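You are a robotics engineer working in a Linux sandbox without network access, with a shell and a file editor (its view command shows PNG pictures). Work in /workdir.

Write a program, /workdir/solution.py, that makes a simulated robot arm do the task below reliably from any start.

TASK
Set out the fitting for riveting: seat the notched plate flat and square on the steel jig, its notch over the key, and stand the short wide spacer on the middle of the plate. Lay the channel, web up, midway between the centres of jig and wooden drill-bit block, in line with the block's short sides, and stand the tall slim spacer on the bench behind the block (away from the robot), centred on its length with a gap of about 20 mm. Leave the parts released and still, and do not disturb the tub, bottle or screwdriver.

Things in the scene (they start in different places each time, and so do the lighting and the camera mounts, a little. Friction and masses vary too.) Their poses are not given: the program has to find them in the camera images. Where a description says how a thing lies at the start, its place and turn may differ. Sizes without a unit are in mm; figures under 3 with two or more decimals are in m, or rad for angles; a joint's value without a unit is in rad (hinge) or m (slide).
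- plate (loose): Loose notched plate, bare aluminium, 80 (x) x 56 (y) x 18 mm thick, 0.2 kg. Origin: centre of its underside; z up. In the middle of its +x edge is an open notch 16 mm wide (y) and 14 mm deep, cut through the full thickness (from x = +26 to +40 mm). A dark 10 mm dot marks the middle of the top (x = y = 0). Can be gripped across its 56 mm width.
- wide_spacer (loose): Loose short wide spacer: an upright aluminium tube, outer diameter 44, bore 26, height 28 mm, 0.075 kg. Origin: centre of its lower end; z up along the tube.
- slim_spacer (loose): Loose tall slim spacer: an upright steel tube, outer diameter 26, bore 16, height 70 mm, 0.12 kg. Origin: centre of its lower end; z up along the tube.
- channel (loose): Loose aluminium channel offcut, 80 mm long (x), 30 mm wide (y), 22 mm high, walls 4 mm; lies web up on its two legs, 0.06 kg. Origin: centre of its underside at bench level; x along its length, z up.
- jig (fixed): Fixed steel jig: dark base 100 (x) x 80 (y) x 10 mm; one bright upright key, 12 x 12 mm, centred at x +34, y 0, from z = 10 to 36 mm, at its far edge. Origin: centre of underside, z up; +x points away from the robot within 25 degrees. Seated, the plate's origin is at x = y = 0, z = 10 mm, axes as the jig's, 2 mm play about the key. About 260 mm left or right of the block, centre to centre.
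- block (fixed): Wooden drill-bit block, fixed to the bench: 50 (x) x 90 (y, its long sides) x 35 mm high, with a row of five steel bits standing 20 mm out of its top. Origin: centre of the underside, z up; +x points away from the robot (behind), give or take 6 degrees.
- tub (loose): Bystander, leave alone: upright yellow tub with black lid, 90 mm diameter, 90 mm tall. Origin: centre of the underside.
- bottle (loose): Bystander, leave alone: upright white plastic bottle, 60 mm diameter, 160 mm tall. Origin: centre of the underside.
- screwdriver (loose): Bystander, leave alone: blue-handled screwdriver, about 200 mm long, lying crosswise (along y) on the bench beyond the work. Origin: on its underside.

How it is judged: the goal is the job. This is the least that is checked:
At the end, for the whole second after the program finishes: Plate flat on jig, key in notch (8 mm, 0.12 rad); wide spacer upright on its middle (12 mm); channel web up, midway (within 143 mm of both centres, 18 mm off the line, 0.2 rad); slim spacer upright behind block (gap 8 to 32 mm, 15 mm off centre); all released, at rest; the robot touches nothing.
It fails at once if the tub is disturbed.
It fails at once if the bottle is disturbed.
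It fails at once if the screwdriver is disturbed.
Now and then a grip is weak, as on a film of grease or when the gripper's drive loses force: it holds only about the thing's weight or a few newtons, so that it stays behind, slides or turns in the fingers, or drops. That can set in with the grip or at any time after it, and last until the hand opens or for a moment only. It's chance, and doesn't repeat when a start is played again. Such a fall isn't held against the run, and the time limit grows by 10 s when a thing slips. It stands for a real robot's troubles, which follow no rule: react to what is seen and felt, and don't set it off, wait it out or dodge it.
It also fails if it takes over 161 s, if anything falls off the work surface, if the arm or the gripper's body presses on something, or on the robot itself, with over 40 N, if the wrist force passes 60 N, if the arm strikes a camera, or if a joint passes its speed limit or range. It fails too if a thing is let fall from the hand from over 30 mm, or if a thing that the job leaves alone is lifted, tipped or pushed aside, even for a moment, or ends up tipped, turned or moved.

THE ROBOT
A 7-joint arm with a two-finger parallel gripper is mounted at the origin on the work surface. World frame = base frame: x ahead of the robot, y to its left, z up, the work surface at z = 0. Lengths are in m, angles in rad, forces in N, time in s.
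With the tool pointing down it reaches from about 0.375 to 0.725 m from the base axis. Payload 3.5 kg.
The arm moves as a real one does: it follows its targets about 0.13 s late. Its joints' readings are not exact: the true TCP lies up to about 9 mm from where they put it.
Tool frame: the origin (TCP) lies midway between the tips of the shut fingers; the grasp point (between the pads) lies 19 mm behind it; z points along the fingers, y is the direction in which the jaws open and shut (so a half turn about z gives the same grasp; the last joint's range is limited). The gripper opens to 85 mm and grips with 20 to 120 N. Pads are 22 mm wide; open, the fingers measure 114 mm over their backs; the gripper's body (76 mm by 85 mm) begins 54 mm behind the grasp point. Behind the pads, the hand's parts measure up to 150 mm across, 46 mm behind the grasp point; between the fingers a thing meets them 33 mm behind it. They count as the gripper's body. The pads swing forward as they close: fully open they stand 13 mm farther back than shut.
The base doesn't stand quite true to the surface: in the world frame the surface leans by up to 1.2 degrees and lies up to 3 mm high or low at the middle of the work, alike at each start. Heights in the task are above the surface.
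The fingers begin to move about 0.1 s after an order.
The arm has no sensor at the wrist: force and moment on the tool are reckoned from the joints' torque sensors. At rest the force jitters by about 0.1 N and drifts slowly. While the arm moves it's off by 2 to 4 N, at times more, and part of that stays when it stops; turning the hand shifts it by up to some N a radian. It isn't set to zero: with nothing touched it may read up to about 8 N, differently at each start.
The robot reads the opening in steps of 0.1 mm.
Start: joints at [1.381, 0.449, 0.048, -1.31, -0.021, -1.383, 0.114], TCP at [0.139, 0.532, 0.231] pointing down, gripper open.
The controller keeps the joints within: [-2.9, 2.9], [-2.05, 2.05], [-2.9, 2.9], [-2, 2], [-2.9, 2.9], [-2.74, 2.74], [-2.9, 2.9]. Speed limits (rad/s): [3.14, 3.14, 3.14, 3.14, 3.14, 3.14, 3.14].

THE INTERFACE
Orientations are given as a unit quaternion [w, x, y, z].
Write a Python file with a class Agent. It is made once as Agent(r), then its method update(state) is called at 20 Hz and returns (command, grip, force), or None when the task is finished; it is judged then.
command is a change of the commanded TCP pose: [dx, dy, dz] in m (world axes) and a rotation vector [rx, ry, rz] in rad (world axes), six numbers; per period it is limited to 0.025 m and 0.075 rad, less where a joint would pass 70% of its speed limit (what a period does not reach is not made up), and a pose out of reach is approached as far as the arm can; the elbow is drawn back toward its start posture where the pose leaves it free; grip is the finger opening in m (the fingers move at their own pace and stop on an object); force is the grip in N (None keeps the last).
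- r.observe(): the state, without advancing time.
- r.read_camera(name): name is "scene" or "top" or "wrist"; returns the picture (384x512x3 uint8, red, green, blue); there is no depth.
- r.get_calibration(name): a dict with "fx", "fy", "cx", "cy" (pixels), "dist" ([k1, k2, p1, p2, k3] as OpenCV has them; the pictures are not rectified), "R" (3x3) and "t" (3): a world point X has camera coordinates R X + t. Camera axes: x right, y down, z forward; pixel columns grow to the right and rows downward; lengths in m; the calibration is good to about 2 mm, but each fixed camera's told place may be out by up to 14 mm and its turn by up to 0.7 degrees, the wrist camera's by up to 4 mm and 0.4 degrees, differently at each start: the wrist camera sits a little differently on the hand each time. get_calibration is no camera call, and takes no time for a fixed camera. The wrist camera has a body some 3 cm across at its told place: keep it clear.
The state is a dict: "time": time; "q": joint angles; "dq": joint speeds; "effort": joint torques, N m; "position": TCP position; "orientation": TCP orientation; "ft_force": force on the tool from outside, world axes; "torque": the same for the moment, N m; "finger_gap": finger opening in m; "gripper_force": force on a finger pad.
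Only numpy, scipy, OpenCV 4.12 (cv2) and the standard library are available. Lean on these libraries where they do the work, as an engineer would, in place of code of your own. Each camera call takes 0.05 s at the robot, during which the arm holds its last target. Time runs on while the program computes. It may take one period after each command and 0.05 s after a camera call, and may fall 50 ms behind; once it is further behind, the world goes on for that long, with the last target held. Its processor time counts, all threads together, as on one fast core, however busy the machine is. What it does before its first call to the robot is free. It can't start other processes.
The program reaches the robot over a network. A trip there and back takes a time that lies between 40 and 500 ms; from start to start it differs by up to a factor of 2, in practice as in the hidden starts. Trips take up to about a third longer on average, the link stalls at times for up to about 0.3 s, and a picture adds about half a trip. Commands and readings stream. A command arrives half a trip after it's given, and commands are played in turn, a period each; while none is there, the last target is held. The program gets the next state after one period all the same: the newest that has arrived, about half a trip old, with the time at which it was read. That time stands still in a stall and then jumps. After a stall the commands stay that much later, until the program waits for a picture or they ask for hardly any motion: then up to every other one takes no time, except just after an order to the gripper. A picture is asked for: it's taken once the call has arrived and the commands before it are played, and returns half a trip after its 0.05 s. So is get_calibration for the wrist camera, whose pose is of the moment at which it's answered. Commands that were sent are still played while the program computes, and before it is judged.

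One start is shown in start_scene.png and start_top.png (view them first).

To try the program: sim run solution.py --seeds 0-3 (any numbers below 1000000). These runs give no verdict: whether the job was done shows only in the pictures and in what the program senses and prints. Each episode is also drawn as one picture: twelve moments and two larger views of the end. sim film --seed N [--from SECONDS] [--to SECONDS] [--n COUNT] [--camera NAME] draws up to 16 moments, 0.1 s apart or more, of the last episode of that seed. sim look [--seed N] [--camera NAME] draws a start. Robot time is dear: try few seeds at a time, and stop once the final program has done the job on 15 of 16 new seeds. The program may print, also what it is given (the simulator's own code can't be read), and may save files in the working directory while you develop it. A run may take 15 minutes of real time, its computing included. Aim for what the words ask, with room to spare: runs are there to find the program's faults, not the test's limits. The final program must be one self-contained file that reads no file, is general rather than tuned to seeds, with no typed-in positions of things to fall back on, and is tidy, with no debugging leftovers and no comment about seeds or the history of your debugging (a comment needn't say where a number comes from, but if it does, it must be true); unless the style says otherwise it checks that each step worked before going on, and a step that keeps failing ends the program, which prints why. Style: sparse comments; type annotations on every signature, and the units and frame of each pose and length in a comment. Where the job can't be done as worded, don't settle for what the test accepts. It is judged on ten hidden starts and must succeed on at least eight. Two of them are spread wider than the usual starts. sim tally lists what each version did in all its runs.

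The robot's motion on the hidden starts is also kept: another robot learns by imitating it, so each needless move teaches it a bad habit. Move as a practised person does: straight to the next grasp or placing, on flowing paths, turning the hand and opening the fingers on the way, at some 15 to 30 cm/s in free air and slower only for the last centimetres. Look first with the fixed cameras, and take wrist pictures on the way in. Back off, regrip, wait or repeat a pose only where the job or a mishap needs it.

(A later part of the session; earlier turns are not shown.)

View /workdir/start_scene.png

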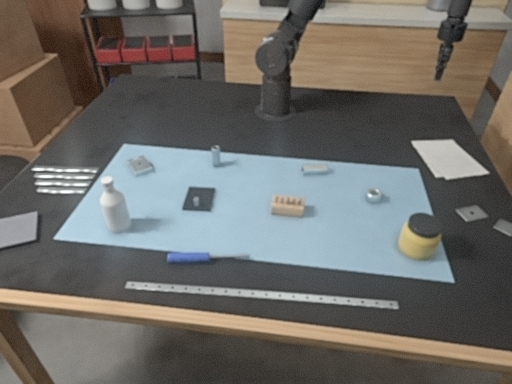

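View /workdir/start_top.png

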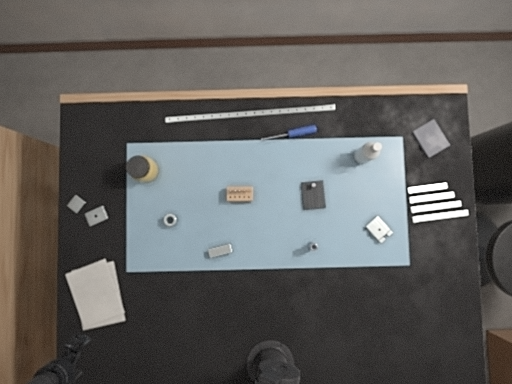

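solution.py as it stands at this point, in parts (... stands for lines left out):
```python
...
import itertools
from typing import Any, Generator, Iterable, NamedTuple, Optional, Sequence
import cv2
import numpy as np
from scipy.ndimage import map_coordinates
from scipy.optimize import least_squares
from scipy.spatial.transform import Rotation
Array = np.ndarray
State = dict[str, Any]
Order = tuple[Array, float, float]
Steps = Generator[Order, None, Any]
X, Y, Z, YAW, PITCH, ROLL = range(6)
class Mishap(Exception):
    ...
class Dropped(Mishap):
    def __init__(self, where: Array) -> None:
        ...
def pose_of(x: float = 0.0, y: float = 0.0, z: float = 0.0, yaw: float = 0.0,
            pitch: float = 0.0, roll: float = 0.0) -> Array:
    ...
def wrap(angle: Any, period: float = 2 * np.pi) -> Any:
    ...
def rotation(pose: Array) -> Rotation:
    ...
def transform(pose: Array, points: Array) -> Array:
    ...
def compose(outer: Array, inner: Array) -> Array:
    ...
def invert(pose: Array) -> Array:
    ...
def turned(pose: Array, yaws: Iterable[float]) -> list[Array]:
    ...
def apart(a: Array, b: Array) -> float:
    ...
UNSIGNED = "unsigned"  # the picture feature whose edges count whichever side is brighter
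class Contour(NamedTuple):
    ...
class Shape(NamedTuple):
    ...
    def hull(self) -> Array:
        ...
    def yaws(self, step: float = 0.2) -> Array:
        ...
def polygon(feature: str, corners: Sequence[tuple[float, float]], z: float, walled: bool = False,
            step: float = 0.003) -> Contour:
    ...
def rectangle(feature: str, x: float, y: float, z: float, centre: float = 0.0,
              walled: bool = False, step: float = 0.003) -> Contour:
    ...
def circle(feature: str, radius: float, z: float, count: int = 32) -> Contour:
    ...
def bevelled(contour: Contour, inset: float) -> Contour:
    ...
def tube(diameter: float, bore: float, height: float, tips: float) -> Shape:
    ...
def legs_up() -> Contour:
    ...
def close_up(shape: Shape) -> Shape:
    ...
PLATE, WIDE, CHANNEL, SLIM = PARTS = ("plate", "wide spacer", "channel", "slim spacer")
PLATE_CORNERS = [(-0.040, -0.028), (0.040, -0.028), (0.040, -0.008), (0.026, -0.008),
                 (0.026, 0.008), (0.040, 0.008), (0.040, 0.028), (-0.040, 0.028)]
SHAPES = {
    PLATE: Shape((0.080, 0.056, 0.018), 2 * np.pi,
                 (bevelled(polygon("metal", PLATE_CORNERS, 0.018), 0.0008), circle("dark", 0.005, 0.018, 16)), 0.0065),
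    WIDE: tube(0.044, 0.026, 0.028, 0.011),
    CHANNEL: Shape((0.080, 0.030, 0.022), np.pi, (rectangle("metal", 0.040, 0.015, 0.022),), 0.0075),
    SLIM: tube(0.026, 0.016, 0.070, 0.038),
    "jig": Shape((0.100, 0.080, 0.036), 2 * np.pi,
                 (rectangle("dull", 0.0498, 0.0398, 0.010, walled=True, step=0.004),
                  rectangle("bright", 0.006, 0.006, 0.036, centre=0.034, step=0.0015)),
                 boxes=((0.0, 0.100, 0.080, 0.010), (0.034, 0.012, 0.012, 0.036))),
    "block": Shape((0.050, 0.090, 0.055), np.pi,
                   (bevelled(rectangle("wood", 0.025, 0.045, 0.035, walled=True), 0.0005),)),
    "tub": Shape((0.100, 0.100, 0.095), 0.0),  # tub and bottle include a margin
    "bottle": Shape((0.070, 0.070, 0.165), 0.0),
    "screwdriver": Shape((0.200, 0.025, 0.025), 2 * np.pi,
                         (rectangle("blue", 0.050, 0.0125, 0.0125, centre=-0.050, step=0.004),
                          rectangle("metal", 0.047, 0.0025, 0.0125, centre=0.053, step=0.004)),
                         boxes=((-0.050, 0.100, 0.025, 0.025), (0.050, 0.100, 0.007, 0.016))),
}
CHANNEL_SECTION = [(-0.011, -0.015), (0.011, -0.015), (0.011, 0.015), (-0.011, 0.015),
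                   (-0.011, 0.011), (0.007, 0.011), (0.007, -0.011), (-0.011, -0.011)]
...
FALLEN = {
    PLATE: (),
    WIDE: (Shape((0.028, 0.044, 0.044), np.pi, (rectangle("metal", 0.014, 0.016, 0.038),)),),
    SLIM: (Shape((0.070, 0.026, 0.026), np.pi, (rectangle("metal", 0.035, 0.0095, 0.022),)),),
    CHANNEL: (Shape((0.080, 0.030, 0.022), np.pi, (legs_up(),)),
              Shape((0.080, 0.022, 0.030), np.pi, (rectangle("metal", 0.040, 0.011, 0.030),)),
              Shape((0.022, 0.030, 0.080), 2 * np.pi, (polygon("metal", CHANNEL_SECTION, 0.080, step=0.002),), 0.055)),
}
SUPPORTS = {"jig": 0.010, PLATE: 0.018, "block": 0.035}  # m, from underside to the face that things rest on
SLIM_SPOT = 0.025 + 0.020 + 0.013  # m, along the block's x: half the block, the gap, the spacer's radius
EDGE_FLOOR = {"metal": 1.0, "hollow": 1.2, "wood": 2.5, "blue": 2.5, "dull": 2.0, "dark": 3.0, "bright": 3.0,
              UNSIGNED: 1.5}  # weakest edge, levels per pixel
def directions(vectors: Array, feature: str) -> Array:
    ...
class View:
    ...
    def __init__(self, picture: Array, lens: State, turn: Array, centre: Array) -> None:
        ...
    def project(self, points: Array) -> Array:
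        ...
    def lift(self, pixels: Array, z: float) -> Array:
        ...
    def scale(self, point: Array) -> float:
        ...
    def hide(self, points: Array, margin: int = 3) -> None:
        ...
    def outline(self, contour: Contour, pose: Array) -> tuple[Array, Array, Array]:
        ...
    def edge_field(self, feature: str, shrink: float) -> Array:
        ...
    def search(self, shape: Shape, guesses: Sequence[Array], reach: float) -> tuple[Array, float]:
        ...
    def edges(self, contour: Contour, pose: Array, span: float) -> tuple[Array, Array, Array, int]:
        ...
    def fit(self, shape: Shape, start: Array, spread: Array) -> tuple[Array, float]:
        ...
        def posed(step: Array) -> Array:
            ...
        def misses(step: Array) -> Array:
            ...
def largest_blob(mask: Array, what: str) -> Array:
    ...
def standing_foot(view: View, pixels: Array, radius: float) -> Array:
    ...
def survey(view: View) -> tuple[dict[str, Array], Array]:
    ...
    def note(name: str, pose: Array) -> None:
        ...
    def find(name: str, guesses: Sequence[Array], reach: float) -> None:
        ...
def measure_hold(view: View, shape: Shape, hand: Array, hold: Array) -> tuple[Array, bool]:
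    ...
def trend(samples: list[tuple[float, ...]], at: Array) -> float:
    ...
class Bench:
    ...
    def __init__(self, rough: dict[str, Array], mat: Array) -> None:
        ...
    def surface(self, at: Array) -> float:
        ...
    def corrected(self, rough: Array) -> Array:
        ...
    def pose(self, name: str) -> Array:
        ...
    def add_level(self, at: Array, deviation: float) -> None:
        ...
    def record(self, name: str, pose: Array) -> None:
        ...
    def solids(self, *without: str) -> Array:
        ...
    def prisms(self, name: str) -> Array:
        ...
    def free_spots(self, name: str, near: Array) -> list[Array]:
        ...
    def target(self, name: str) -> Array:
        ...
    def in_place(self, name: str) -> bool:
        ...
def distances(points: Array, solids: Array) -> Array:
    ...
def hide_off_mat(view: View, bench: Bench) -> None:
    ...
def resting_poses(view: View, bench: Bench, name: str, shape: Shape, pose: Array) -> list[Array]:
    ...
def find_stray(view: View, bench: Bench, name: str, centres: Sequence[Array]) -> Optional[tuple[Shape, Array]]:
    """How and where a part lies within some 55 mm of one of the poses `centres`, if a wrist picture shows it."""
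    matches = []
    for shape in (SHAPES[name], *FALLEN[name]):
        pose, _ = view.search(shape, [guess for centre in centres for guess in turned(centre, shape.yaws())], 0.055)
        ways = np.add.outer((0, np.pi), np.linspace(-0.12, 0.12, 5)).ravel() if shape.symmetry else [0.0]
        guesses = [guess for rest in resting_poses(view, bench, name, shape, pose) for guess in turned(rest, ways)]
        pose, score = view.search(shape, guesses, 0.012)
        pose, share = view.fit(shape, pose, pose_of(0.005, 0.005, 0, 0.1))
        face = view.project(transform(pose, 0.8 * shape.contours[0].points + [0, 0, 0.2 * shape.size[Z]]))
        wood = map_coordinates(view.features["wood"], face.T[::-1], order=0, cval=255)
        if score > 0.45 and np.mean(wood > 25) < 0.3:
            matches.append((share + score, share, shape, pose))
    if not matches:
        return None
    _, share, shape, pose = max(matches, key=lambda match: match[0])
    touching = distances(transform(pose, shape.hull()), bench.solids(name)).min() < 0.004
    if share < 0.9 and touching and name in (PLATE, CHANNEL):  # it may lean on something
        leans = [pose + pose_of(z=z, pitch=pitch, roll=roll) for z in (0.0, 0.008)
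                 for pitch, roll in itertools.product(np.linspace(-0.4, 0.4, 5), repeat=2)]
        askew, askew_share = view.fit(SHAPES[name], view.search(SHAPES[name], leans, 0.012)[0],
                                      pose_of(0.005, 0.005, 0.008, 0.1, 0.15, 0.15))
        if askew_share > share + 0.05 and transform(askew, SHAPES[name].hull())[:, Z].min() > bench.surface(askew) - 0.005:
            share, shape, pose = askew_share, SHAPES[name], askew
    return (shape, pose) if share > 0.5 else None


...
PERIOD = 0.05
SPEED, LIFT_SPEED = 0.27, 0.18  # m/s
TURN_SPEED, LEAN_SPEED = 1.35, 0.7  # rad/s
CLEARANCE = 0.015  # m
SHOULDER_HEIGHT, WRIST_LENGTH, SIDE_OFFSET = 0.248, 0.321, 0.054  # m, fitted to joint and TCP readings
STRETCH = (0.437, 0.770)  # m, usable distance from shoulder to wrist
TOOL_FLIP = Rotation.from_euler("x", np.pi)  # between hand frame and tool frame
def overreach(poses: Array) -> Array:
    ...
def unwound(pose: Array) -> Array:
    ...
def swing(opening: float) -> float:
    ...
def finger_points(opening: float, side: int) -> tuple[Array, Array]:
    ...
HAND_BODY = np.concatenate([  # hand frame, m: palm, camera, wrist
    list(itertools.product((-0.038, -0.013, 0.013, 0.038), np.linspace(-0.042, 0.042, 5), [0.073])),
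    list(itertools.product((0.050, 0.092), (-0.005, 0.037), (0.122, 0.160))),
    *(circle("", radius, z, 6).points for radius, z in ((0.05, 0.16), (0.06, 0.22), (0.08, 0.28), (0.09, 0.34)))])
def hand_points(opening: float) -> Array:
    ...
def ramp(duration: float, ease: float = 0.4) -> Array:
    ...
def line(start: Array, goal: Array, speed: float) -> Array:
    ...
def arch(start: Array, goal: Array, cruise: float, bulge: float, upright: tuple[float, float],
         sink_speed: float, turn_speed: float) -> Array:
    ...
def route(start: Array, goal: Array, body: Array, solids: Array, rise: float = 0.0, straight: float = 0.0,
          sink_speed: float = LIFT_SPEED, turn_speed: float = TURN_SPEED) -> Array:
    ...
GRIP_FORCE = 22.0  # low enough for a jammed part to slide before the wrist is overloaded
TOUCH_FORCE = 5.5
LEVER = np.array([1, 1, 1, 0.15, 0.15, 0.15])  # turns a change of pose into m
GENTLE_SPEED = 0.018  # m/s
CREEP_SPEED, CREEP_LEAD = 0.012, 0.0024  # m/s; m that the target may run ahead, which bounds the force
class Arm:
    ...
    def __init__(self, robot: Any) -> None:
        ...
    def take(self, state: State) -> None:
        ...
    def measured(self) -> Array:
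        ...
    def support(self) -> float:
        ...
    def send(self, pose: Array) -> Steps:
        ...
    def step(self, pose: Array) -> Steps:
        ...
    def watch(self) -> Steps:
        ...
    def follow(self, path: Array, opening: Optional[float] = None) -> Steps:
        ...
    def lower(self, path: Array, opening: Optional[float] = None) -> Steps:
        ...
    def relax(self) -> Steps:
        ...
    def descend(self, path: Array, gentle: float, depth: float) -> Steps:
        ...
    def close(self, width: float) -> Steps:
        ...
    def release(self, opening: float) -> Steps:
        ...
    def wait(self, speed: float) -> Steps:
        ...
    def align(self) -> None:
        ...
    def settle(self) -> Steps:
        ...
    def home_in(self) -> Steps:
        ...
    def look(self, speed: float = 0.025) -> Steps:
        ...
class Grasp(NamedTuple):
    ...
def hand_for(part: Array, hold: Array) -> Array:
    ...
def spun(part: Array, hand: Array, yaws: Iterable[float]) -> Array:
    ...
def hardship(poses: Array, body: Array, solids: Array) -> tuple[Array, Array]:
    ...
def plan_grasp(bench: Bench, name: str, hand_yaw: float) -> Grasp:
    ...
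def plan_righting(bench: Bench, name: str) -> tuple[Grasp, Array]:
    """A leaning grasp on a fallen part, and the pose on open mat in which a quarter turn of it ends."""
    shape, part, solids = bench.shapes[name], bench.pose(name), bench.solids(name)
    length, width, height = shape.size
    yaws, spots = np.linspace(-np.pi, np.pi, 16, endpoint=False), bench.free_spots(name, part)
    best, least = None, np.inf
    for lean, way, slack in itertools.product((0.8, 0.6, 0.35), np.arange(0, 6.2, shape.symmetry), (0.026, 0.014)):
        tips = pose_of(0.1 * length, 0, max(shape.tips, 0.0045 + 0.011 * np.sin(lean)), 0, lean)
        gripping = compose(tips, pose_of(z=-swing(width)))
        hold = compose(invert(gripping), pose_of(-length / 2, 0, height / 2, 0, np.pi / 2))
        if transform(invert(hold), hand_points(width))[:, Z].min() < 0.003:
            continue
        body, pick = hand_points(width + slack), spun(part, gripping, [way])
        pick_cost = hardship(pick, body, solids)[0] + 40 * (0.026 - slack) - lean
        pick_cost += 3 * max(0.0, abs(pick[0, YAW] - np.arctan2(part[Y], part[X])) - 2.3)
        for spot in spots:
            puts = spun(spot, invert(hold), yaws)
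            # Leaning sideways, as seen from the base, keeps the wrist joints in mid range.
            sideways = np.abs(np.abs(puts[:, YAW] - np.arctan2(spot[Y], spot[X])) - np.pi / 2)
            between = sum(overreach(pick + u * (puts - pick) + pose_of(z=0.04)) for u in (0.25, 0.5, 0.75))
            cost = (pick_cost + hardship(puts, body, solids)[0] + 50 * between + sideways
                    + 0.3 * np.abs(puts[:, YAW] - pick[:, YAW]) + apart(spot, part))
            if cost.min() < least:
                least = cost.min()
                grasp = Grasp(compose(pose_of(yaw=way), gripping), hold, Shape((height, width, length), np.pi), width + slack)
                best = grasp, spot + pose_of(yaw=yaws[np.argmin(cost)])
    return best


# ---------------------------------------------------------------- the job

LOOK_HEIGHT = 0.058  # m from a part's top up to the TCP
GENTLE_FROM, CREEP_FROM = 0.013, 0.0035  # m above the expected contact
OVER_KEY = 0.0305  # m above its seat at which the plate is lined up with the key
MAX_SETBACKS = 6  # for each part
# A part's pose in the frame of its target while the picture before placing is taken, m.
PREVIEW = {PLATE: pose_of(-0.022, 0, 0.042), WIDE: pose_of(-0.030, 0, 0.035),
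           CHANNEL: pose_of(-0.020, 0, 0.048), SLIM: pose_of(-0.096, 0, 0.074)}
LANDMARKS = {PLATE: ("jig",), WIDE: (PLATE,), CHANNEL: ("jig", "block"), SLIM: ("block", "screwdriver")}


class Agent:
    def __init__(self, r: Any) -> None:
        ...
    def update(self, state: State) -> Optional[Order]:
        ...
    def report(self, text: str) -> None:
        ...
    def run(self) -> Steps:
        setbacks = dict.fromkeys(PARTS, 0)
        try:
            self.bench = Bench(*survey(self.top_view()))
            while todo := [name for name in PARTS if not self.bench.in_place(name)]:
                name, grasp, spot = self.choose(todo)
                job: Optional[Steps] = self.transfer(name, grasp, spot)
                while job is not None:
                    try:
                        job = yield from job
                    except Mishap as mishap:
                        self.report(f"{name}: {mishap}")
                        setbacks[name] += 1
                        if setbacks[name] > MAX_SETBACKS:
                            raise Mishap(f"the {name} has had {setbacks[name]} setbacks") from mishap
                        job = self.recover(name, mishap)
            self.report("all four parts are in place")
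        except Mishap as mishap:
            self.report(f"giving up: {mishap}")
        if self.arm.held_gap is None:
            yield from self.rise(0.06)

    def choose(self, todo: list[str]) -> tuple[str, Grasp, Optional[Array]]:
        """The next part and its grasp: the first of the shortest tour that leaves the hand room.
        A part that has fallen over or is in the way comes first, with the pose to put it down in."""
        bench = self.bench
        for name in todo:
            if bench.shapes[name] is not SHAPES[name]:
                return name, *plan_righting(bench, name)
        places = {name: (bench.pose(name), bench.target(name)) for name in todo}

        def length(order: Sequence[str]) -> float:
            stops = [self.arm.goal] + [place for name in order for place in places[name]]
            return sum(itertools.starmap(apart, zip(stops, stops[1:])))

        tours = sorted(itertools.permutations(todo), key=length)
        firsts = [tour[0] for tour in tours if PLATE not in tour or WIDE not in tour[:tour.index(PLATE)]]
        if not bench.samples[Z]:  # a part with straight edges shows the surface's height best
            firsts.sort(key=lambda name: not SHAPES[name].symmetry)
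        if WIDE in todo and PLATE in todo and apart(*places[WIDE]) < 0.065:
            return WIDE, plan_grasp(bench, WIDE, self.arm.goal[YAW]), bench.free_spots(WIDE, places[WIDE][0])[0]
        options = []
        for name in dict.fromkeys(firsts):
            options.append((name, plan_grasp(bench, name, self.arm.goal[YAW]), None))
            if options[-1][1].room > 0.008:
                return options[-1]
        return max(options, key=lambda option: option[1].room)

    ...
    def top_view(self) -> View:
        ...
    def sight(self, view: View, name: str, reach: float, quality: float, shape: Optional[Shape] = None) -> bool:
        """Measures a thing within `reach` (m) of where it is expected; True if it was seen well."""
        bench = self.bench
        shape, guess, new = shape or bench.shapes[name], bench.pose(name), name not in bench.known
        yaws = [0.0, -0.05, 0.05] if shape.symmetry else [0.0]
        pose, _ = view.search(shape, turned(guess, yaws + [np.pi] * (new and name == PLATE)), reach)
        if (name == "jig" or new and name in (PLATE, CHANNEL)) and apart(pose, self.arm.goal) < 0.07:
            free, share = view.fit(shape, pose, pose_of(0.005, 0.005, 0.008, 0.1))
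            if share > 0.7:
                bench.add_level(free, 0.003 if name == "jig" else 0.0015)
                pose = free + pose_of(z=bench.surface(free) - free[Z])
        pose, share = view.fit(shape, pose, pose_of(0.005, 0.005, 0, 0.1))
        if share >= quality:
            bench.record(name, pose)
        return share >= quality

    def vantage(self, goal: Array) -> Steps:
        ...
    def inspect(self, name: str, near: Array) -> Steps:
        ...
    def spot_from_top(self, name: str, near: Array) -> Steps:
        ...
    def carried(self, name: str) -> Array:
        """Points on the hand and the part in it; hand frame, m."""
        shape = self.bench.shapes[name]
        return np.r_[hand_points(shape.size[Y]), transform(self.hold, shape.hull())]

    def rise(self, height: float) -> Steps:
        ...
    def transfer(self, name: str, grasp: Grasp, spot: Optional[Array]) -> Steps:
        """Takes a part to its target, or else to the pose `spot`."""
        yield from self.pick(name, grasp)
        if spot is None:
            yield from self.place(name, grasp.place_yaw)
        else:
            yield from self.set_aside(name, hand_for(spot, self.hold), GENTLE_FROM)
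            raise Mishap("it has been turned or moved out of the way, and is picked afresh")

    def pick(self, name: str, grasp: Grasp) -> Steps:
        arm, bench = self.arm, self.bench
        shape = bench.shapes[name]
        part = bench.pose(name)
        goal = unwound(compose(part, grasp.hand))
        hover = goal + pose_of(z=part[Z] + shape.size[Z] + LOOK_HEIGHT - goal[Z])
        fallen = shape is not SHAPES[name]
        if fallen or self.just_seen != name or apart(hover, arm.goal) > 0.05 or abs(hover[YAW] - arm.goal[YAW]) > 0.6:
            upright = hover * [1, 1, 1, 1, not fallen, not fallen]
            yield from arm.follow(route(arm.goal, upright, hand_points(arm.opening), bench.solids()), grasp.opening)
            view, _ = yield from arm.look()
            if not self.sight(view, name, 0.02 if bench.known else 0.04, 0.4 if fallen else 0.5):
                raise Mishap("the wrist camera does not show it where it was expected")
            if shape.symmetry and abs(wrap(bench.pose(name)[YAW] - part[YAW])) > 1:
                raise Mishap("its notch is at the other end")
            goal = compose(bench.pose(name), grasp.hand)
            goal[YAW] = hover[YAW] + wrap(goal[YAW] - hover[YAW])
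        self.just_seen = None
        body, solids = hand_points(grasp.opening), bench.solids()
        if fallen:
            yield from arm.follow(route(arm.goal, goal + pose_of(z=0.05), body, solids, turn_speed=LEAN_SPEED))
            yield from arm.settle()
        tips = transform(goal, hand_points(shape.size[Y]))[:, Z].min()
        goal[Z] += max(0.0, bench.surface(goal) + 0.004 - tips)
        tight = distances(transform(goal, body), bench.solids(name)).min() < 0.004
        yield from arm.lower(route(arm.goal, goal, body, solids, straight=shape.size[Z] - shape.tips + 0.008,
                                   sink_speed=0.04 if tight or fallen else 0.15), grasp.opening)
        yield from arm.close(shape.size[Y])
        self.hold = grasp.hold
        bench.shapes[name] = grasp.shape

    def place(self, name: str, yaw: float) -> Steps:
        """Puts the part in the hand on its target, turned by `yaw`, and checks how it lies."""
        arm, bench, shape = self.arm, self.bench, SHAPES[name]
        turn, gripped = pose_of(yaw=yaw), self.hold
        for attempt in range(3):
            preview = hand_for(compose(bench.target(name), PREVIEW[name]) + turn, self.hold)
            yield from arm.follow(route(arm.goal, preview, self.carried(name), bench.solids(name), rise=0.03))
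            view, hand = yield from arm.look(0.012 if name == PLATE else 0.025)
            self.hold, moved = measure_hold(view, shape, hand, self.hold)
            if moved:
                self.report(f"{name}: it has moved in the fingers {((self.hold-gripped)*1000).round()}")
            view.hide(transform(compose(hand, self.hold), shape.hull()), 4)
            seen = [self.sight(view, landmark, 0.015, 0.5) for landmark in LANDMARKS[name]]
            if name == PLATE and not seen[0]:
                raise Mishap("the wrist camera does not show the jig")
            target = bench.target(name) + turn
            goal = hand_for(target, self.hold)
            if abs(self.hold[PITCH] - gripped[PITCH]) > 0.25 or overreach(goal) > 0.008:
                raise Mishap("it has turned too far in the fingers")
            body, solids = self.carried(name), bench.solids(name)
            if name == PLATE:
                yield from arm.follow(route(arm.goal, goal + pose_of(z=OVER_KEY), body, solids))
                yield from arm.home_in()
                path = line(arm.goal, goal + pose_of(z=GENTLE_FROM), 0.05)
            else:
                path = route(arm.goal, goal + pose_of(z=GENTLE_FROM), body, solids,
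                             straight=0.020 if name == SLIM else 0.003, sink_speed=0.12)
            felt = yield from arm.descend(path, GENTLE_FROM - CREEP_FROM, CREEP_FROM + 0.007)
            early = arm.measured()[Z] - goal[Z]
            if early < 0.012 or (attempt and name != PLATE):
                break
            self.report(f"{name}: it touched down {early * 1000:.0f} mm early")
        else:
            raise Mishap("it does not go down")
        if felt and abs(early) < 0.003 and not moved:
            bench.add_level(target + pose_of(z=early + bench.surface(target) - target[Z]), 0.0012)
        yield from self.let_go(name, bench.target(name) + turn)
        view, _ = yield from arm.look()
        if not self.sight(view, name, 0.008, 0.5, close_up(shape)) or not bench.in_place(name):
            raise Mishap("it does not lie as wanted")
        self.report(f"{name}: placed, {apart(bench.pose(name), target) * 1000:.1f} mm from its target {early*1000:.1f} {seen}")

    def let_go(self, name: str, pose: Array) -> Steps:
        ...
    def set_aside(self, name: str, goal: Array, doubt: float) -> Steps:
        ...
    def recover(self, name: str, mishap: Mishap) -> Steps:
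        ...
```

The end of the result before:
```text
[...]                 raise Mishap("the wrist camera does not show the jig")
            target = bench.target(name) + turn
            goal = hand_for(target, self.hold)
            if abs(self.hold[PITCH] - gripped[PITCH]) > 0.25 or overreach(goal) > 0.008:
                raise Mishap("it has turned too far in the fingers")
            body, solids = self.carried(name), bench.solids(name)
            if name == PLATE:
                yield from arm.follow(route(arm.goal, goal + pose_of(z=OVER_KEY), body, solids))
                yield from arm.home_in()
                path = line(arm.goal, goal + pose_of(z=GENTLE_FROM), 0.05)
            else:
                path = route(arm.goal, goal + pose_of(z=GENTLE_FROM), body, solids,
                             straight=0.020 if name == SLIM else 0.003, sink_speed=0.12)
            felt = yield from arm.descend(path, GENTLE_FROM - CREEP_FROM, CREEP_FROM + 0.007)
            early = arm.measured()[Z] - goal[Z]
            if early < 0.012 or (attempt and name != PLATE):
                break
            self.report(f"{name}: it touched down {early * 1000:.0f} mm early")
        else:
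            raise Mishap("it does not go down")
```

```bash
cd /workdir && sed -n 294,340p solution.py; echo ......; sed -n 886,940p solution.py; echo ......; sed -n 1198,1245p solution.py; cat mkdev.py; cat f_drop.py; sim tally
```

```text
            low, high = np.maximum(middle - slide, [x, y]), np.minimum(middle + slide + 1, [x + width, y + height])
            if np.any(high <= low):
                continue
            score = np.zeros((high - low)[::-1], np.float32)
            for contour in shape.contours:
                _, pixels, normals = self.outline(contour, guess)
                cells = ((pixels + 0.5) * shrink - 0.5 - middle + half).round().astype(int).clip(0, 2 * half)
                template = np.zeros((2 * half + 1, 2 * half + 1, 2), np.float32)
                np.add.at(template, (cells[:, 1], cells[:, 0]), directions(-normals, contour.feature))
                window = fields[contour.feature][low[1]:high[1] + 2 * half, low[0]:high[0] + 2 * half]
                score += cv2.matchTemplate(window, template, cv2.TM_CCORR)
            _, peak, _, at = cv2.minMaxLoc(score / sum(len(c.points) for c in shape.contours))
            if peak > best_score:
                found = self.lift((anchor - middle + low + at + 0.5)[None] / shrink - 0.5, top[Z])[0]
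                best, best_score = guess + pose_of(*(found - top)), peak
        return best, best_score

    def edges(self, contour: Contour, pose: Array, span: float) -> tuple[Array, Array, Array, int]:
        """Seeks the edge up to `span` pixels either side of each contour point. Returns the points
        that found one (own frame, m), the edge pixels, the normals and how many points were in view."""
        points, pixels, normals = self.outline(contour, pose)
        seen = map_coordinates(self.hidden, pixels.T[::-1], order=0, cval=1) == 0
        offsets = np.arange(-span - 1.5, span + 1.75, 0.5)
        track = pixels[:, None] + offsets[:, None] * normals[:, None]
        side = normals[:, None, ::-1] * [1, -1]
        profile = np.mean([map_coordinates(self.features[contour.feature], (track + s * side).T[::-1],
                                           order=1, mode="nearest").T for s in (-1, 0, 1)], axis=0)
        fall, offsets = (profile[:, :-4] - profile[:, 4:]) / 2, offsets[2:-2]
        fall = np.abs(fall) if contour.feature == UNSIGNED else fall
        peak = 1 + np.argmax((fall * np.exp(-0.3 * (offsets / span) ** 2))[:, 1:-1], axis=1)
        before, top, after = (fall[np.arange(len(peak)), peak + i] for i in (-1, 0, 1))
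        bend = np.minimum(before - 2 * top + after, -1e-6)
        where = offsets[peak] + 0.25 * np.clip((before - after) / bend, -2, 2)
        good = seen & (top > EDGE_FLOOR[contour.feature])
        return points[good], (pixels + where[:, None] * normals)[good], normals[good], int(seen.sum())

    def fit(self, shape: Shape, start: Array, spread: Array) -> tuple[Array, float]:
        """Fits the pose to the edges, with `spread` (m, rad; 0 holds) as the prior's deviations.
        Returns it and the share of the outline in view that lies on an edge."""
        free = (spread > 0) & [True, True, True, bool(shape.symmetry), True, True]

        def posed(step: Array) -> Array:
            pose = start.copy()
            pose[free] += step * spread[free]
            return pose

        def misses(step: Array) -> Array:
......
    hold: Array  # the part's pose in the hand frame once gripped
    shape: Shape  # the part as it will be put down
    opening: float  # m, of the fingers on the way in
    place_yaw: float = 0.0  # of the part about its target
    room: float = np.inf  # m, least clearance of the hand at either end


def hand_for(part: Array, hold: Array) -> Array:
    """The hand pose that puts a part, held at `hold` (hand frame), at the pose `part`."""
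    return unwound(compose(part, invert(hold)))


def spun(part: Array, hand: Array, yaws: Iterable[float]) -> Array:
    """Hand poses for `hand` (part's frame) turned by each yaw about the part's vertical axis."""
    return np.array([unwound(compose(part, compose(pose_of(yaw=yaw), hand))) for yaw in yaws])


def hardship(poses: Array, body: Array, solids: Array) -> tuple[Array, Array]:
    """For hand poses: a cost for want of room or reach, and the clearance, m, of `body` (hand frame)."""
    room = distances(transform(poses, body), solids).min(axis=(1, 2))
    reach = overreach(poses) + overreach(poses + pose_of(z=0.05))
    return 150 * np.maximum(0.011 - room, 0) + 300 * reach, room


def plan_grasp(bench: Bench, name: str, hand_yaw: float) -> Grasp:
    """Weighs room, reach, lean and turning over the ways to pick an upright part and to put it down."""
    shape, part, target = SHAPES[name], bench.pose(name), bench.target(name)
    width = shape.size[Y]
    around_pick = bench.solids(name)
    around_place = bench.solids(name, *(("jig", PLATE) if name in (PLATE, WIDE) else ("screwdriver",)))
    if shape.symmetry:
        yaws, place_yaws = np.arange(0, 6.2, shape.symmetry), np.zeros(1)
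    else:
        yaws = np.linspace(-np.pi, np.pi, 24, endpoint=False)
        place_yaws = np.linspace(-1, 1, 9) * (0.3 if name == SLIM else 0.8)
    styles = itertools.product((0, -0.07, 0.07, -0.14, 0.14, -0.22, 0.22), (0, 0.07, -0.07), (0.026, 0.014))
    best, least = None, np.inf
    for base, pitch, roll, slack in sorted((6 * abs(p) + 20 * abs(r) + 40 * (0.026 - s), p, r, s) for p, r, s in styles):
        if base >= least:
            break
        gripping = pose_of(-0.008 * pitch, 0, shape.tips - swing(width) + 0.011 * abs(pitch), 0, pitch)
        picking = gripping + pose_of(z=abs(roll) * width / 2, roll=roll)  # the jaws take a roll out again
        hold, opening = invert(gripping), min(width + slack, 0.085)
        picks, puts = spun(part, picking, yaws), spun(target, gripping, place_yaws)
        pick_cost, pick_room = hardship(picks, hand_points(opening), around_pick)
        put_cost, put_room = hardship(puts, np.r_[hand_points(opening), transform(hold, shape.hull())], around_place)
        turning = np.abs(picks[:, None, YAW] - hand_yaw) + np.abs(picks[:, None, YAW] - puts[:, YAW])
        cost = base + pick_cost[:, None] + put_cost + 0.3 * turning + 0.1 * np.abs(place_yaws)
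        i, j = np.unravel_index(np.argmin(cost), cost.shape)
        if cost[i, j] < least:
            least = cost[i, j]
            best = Grasp(compose(pose_of(yaw=yaws[i]), picking), hold, shape, opening, place_yaws[j],
                         min(pick_room[i], put_room[j]))
    return best

......
            self.report(f"{name}: it touched down {early * 1000:.0f} mm early")
        else:
            raise Mishap("it does not go down")
        if felt and abs(early) < 0.003 and not moved:
            bench.add_level(target + pose_of(z=early + bench.surface(target) - target[Z]), 0.0012)
        yield from self.let_go(name, bench.target(name) + turn)
        view, _ = yield from arm.look()
        if not self.sight(view, name, 0.008, 0.5, close_up(shape)) or not bench.in_place(name):
            raise Mishap("it does not lie as wanted")
        self.report(f"{name}: placed, {apart(bench.pose(name), target) * 1000:.1f} mm from its target {early*1000:.1f} {seen}")

    def let_go(self, name: str, pose: Array) -> Steps:
        yield from self.arm.release(min(self.bench.shapes[name].size[Y] + 0.020, 0.085))
        self.bench.known[name] = pose

    def set_aside(self, name: str, goal: Array, doubt: float) -> Steps:
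        """Puts the part down on the mat with the hand at the pose `goal`, but for its height,
        and feels for the last `doubt` (m)."""
        arm, bench, body = self.arm, self.bench, self.carried(name)
        goal = goal + pose_of(z=bench.surface(goal) - transform(goal, body)[:, Z].min())
        above = goal + pose_of(z=doubt + 0.02)
        yield from arm.follow(route(arm.goal, above, body, bench.solids(name), rise=0.045, turn_speed=LEAN_SPEED))
        yield from arm.settle()
        path = route(arm.goal, goal + pose_of(z=doubt), body, bench.solids(name), sink_speed=0.06)
        yield from arm.descend(path, doubt - CREEP_FROM, CREEP_FROM + 0.007)
        part = compose(goal, self.hold)
        yield from self.let_go(name, pose_of(*part[:2], bench.surface(part), part[YAW]))
        yield from self.rise(max(bench.pose(name)[Z] + bench.shapes[name].size[Z] + 0.025 - arm.goal[Z], 0.02))

    def recover(self, name: str, mishap: Mishap) -> Steps:
        """Frees the hand and finds the part again, first with the wrist camera, then from above."""
        arm, bench = self.arm, self.bench
        if arm.held_gap is not None:
            spot = bench.free_spots(name, arm.goal)[0]
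            yield from self.set_aside(name, unwound(spot + pose_of(yaw=arm.goal[YAW])), 0.03)
        elif arm.opening == 0:
            yield from arm.release(min(bench.shapes[name].size[Y] + 0.020, 0.085))
        near = mishap.where if isinstance(mishap, Dropped) else bench.pose(name)
        if not (yield from self.inspect(name, near)):
            near = yield from self.spot_from_top(name, near)
            if not (yield from self.inspect(name, near)):
                raise Mishap("the cameras do not find it")
        if apart(bench.pose(name), near) > 0.05:  # seen at a slant, it is hard to tell which side is up
            yield from self.inspect(name, bench.pose(name))
import sys
s=open('solution.py').read()
s+='''

import pickle as _pk, os as _os, time as _tm
_Base=Agent
_REC=dict(pics=[],log=[],fits=[])
class _R:
    def __init__(s,r): s.r=r
    def observe(s): return s.r.observe()
    def get_calibration(s,n):
        c=s.r.get_calibration(n);_REC[n+'_cal']=c;return c
    def read_camera(s,n):
        t=s.r.observe()['time'];im=s.r.read_camera(n);_REC['pics'].append(dict(cam=n,im=im,t0=t,st=s.r.observe()));return im
_fit=View.fit
def _f(self,shape,start,spread):
    p,q=_fit(self,shape,start,spread)
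    _REC['fits'].append(dict(pic=len(_REC['pics'])-1,shape=tuple(shape.size),start=start.copy(),spread=spread,pose=p.copy(),q=q,hidden=np.packbits(self.hidden),centre=self.centre,proj=self.projection,
        px=np.concatenate([self.outline(c,p)[1] for c in shape.contours])))
    return p,q
View.fit=_f
_mh=measure_hold
def measure_hold(view,shape,hand,hold):
    _REC.setdefault('holds',[]).append(dict(pic=len(_REC['pics'])-1,shape=tuple(shape.size),hand=hand,hold=hold,hidden=np.packbits(view.hidden),centre=view.centre,proj=view.projection))
    return _mh(view,shape,hand,hold)
class Agent(_Base):
    def __init__(s,r):
        s.fn='data/run_%d.pkl'%(_tm.time()*1000%1e10);s.n=0;s.np=0
        super().__init__(_R(r));print(s.fn)
    def update(s,st):
        t=_tm.process_time();o=super().update(st)
        if o is not None: o=s.fault(o)
        _REC['log'].append((st,s.arm.goal.copy(),s.arm.opening,_tm.process_time()-t))
        s.n+=1
        if o is None or (_SAFE and s.n%40==0): _pk.dump(_REC,open(s.fn,'wb'))
        return o
    def fault(s,o): return o
_SAFE=%s
'''.replace('_SAFE=%s','_SAFE='+str('safe' in sys.argv))
for a in sys.argv[1:]:
    if a.endswith('.py'): s+=open(a).read()
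open('dev.py','w').write(s)
# dev only: let go of each named part once, a given number of ticks after gripping
_PLAN=dict(PLAN)
def _fault(s,o):
    a=s.arm
    if not hasattr(s,'k'): s.k=0;s.open=0;s.done=set()
    s.k=s.k+1 if a.held_gap is not None else 0
    if a.held_gap is not None:
        n=min(PARTS,key=lambda n:abs(SHAPES[n].size[1]-a.held_gap))
        if n in _PLAN and n not in s.done and s.k==_PLAN[n]:
            s.done.add(n);s.open=4;s.w=a.held_gap+.004;print('FAULT',n,a.state['time'],a.goal[:3].round(3))
    if s.open:
        s.open-=1;return o[0],s.w,o[2]
    return o
Agent.fault=_fault
version 1, probe0.py: 1 runs, on seeds 0; peak wrist force 0 N, highest fall 0 mm, largest shift of a thing to be left alone 0 mm
version 2, probe1.py: 1 runs, on seeds 0; peak wrist force 61 N, highest fall 0 mm, largest shift of a thing to be left alone 0 mm
version 3, probe1.py: 1 runs, on seeds 0; peak wrist force 28 N, highest fall 0 mm, largest shift of a thing to be left alone 0 mm
version 4, probe0.py: 11 runs, on seeds 1-11; peak wrist force 0 N, highest fall 0 mm, largest shift of a thing to be left alone 0 mm
version 5, probe2.py: 1 runs, on seeds 0; peak wrist force 60 N, highest fall 0 mm, largest shift of a thing to be left alone 0 mm
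version 6, dev.py: 1 runs, on seeds 1; peak wrist force 28 N, highest fall 0 mm, largest shift of a thing to be left alone 0 mm
version 7, dev.py: 1 runs, on seeds 1; peak wrist force 33 N, highest fall 0 mm, largest shift of a thing to be left alone 0 mm
version 8, dev.py: 3 runs, on seeds 2-4; peak wrist force 34 N, highest fall 0 mm, largest shift of a thing to be left alone 0 mm
version 9, dev.py: 4 runs, on seeds 0,5-7; peak wrist force 19 N, highest fall 0 mm, largest shift of a thing to be left alone 0 mm
version 10, dev.py: 2 runs, on seeds 8-9; peak wrist force 30 N, highest fall 29 mm, largest shift of a thing to be left alone 21 mm
version 11, dev.py: 3 runs, on seeds 8-10; peak wrist force 57 N, highest fall 59 mm, largest shift of a thing to be left alone 0 mm
The program as it stands hasn't run.
```

```bash
cd /workdir && cp solution.py v2.py && python3 - <<'E'
import pickle,glob,numpy as np
for f in sorted(glob.glob('data/run_*.pkl')):
    R=pickle.load(open(f,'rb'))
    out=[]
    for ft in R['fits']:
        if ft['shape']==(0.05,0.09,0.055):
            out.append('%d:(%.3f %.3f y%.3f q%.2f)'%(ft['pic'],ft['pose'][0],ft['pose'][1],ft['pose'][3],ft['q']))
    print(f[-10:],*out)
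E
```

```text
428046.pkl 0:(0.567 -0.055 y0.091 q1.00) 2:(0.571 -0.071 y0.095 q0.90) 2:(0.573 -0.068 y0.068 q0.78)
645089.pkl 0:(0.567 -0.055 y0.091 q1.00) 2:(0.574 -0.063 y0.052 q0.48) 5:(0.574 -0.063 y0.147 q0.57)
767922.pkl 0:(0.634 -0.094 y0.002 q0.95) 9:(0.634 -0.076 y0.017 q0.92) 12:(0.634 -0.079 y0.018 q1.00)
767955.pkl 0:(0.680 0.097 y-0.095 q0.95) 3:(0.689 0.108 y-0.075 q0.62) 12:(0.687 0.106 y-0.070 q0.77)
767967.pkl 0:(0.676 0.025 y-0.069 q0.98) 2:(0.661 0.033 y-0.067 q0.80) 15:(0.658 0.032 y-0.084 q0.76)
063776.pkl 0:(0.555 -0.030 y-0.056 q0.99) 8:(0.557 -0.019 y-0.046 q1.00) 11:(0.557 -0.019 y-0.049 q1.00)
063790.pkl 0:(0.627 -0.038 y-0.011 q0.94) 2:(0.633 -0.031 y-0.042 q0.58) 5:(0.629 -0.030 y-0.033 q0.76)
063998.pkl 0:(0.676 0.150 y-0.018 q0.96) 2:(0.680 0.163 y-0.015 q0.53) 11:(0.674 0.162 y-0.016 q0.81)
122543.pkl 0:(0.712 0.108 y-0.111 q0.97) 5:(0.699 0.117 y-0.086 q0.84) 11:(0.700 0.116 y-0.086 q0.95)
264514.pkl 0:(0.682 0.173 y0.037 q1.00) 14:(0.678 0.188 y0.089 q0.53) 17:(0.674 0.189 y0.070 q0.87) 28:(0.673 0.189 y0.034 q0.68)
264733.pkl 0:(0.704 -0.102 y0.046 q0.98) 4:(0.689 -0.099 y0.068 q0.76)
578929.pkl 0:(0.682 0.173 y0.037 q1.00) 10:(0.679 0.188 y0.062 q0.55)
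578944.pkl 0:(0.689 0.134 y-0.056 q0.98) 11:(0.687 0.146 y-0.067 q1.00) 16:(0.687 0.147 y-0.064 q1.00)
579241.pkl 0:(0.704 -0.102 y0.047 q0.98) 10:(0.693 -0.099 y0.063 q0.98) 13:(0.690 -0.100 y-0.007 q0.69)
```

```bash
cd /workdir && python3 - <<'E'
exec(open('ed.py').read())
rep('''        yaws = [0.0, -0.05, 0.05] if shape.symmetry else [0.0]
        pose, _ = view.search(shape, turned(guess, yaws + [np.pi] * (new and name == PLATE)), reach)
''','''        slanted = apart(guess, self.arm.goal) > 0.1  # such a view tells the yaw poorly
        yaws = [0.0, -0.05, 0.05] if shape.symmetry and not slanted else [0.0]
        pose, _ = view.search(shape, turned(guess, yaws + [np.pi] * (new and name == PLATE)), reach)
''')
rep('''        pose, share = view.fit(shape, pose, pose_of(0.005, 0.005, 0, 0.1))
        if share >= quality:''','''        pose, share = view.fit(shape, pose, pose_of(0.005, 0.005, 0, 0 if slanted else 0.1))
        if share >= quality:''')
rep('''            seen = [self.sight(view, landmark, 0.015, 0.5) for landmark in LANDMARKS[name]]
            if name == PLATE and not seen[0]:
                raise Mishap("the wrist camera does not show the jig")
''','''            for landmark in LANDMARKS[name]:
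                if name == CHANNEL and landmark in bench.known:  # it has been seen from closer by
                    continue
                if not self.sight(view, landmark, 0.015, 0.5) and name == PLATE:
                    raise Mishap("the wrist camera does not show the jig")
''')
rep('''it has moved in the fingers {((self.hold-gripped)*1000).round()}")''','''it has moved in the fingers")''')
rep(''' mm from its target {early*1000:.1f} {seen}")''',''' mm from its target")''')
# grasps
rep('''    opening: float  # m, of the fingers on the way in
    place_yaw: float = 0.0  # of the part about its target
    room: float = np.inf  # m, least clearance of the hand at either end
''','''    width: float  # m, of the part between the pads
    opening: float  # m, of the fingers on the way in
    room: float  # m, least clearance of the hand
    place_yaw: float = 0.0  # of the part about its target
''')
rep('''hold, shape, opening, place_yaws[j],
                         min(pick_room[i], put_room[j]))''','''hold, shape, width, opening,
                         min(pick_room[i], put_room[j]), place_yaws[j])''')
rep('''        pick_cost = hardship(pick, body, solids)[0] + 40 * (0.026 - slack) - lean
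        pick_cost += 3 *''','''        pick_cost, room = hardship(pick, body, solids)
        pick_cost += 40 * (0.026 - slack) - lean + 3 *''')
rep('''                grasp = Grasp(compose(pose_of(yaw=way), gripping), hold, Shape((height, width, length), np.pi), width + slack)
                best = grasp, spot + pose_of(yaw=yaws[np.argmin(cost)])
    return best
''','''                grasp = Grasp(compose(pose_of(yaw=way), gripping), hold, Shape((height, width, length), np.pi),
                              width, width + slack, room[0])
                best = grasp, spot + pose_of(yaw=yaws[np.argmin(cost)])
    return best


def plan_retrieval(bench: Bench, name: str) -> tuple[Grasp, Array]:
    """A grasp across the ends of a fallen part that is hemmed in at its side, and a pose on open mat for it."""
    shape, part = bench.shapes[name], bench.pose(name)
    length = shape.size[X]
    opening = min(length + 0.020, 0.085)
    hands = np.array([compose(pose_of(yaw=way), pose_of(0, 0, 0.008 - swing(length), 0, pitch))
                      for pitch in (0, 0.2, -0.2, 0.35, -0.35) for way in (np.pi / 2, -np.pi / 2)])
    picks = np.array([unwound(compose(part, hand)) for hand in hands])
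    cost, room = hardship(picks, hand_points(opening), bench.solids(name))
    i = np.argmin(cost + np.abs(hands[:, PITCH]) + 0.1 * np.abs(picks[:, YAW] - np.arctan2(part[Y], part[X])))
    spot = bench.free_spots(name, part)[0] + pose_of(yaw=part[YAW])
    return Grasp(hands[i], invert(hands[i]), shape, length, opening, room[i]), spot
''')
rep('''                return name, *plan_righting(bench, name)
''','''                grasp, spot = plan_righting(bench, name)
                if grasp.room < 0.002:
                    grasp, spot = max((grasp, spot), plan_retrieval(bench, name), key=lambda plan: plan[0].room)
                if grasp.room < -0.003:
                    raise Mishap(f"the fallen {name} lies where the fingers have no room")
                return name, grasp, spot
''')
rep('''        shape = self.bench.shapes[name]
        return np.r_[hand_points(shape.size[Y]), transform(self.hold, shape.hull())]''','''        return np.r_[hand_points(self.arm.held_gap), transform(self.hold, self.bench.shapes[name].hull())]''')
rep('''        tips = transform(goal, hand_points(shape.size[Y]))[:, Z].min()''','''        tips = transform(goal, hand_points(grasp.width))[:, Z].min()''')
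rep('''        yield from arm.close(shape.size[Y])
''','''        if arm.goal[Z] > goal[Z] + 0.006:
            raise Mishap("the hand met something on the way down")
        yield from arm.close(grasp.width)
''')
rep('''self.arm.release(min(self.bench.shapes[name].size[Y] + 0.020, 0.085))
        self.bench.known''','''self.arm.release(min(self.arm.held_gap + 0.020, 0.085))
        self.bench.known''')
rep('''            yield from arm.release(min(bench.shapes[name].size[Y] + 0.020, 0.085))''','''            yield from arm.release(min(max(bench.shapes[name].size[Y], arm.state["finger_gap"]) + 0.020, 0.085))''')
rep('''    return (shape, pose) if share > 0.5 else None''','''    return (shape, pose) if share > (0.5 if shape is SHAPES[name] else 0.4) else None''')
# transfer
rep('''        """Takes a part to its target, or else to the pose `spot`."""''','''        """Takes a part to its target, or else to the pose `spot`, where it has to be picked afresh."""''')
rep('''            raise Mishap("it has been turned or moved out of the way, and is picked afresh")
''','''            raise Mishap("it has been set aside")
''')
rep('''                        job = yield from job
''','''                        yield from job
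                        job = None
''')
save()
E
awk 'length>120{print FILENAME": "FNR": "length}' solution.py; python3 -m pyflakes solution.py 2>&1 | head
```

```text
solution.py: 162: 121
solution.py: 165: 121
solution.py: 283: 144
solution.py: 431: 121
solution.py: 523: 122
solution.py: 584: 123
solution.py: 683: 122
solution.py: 686: 124
solution.py: 924: 121
```

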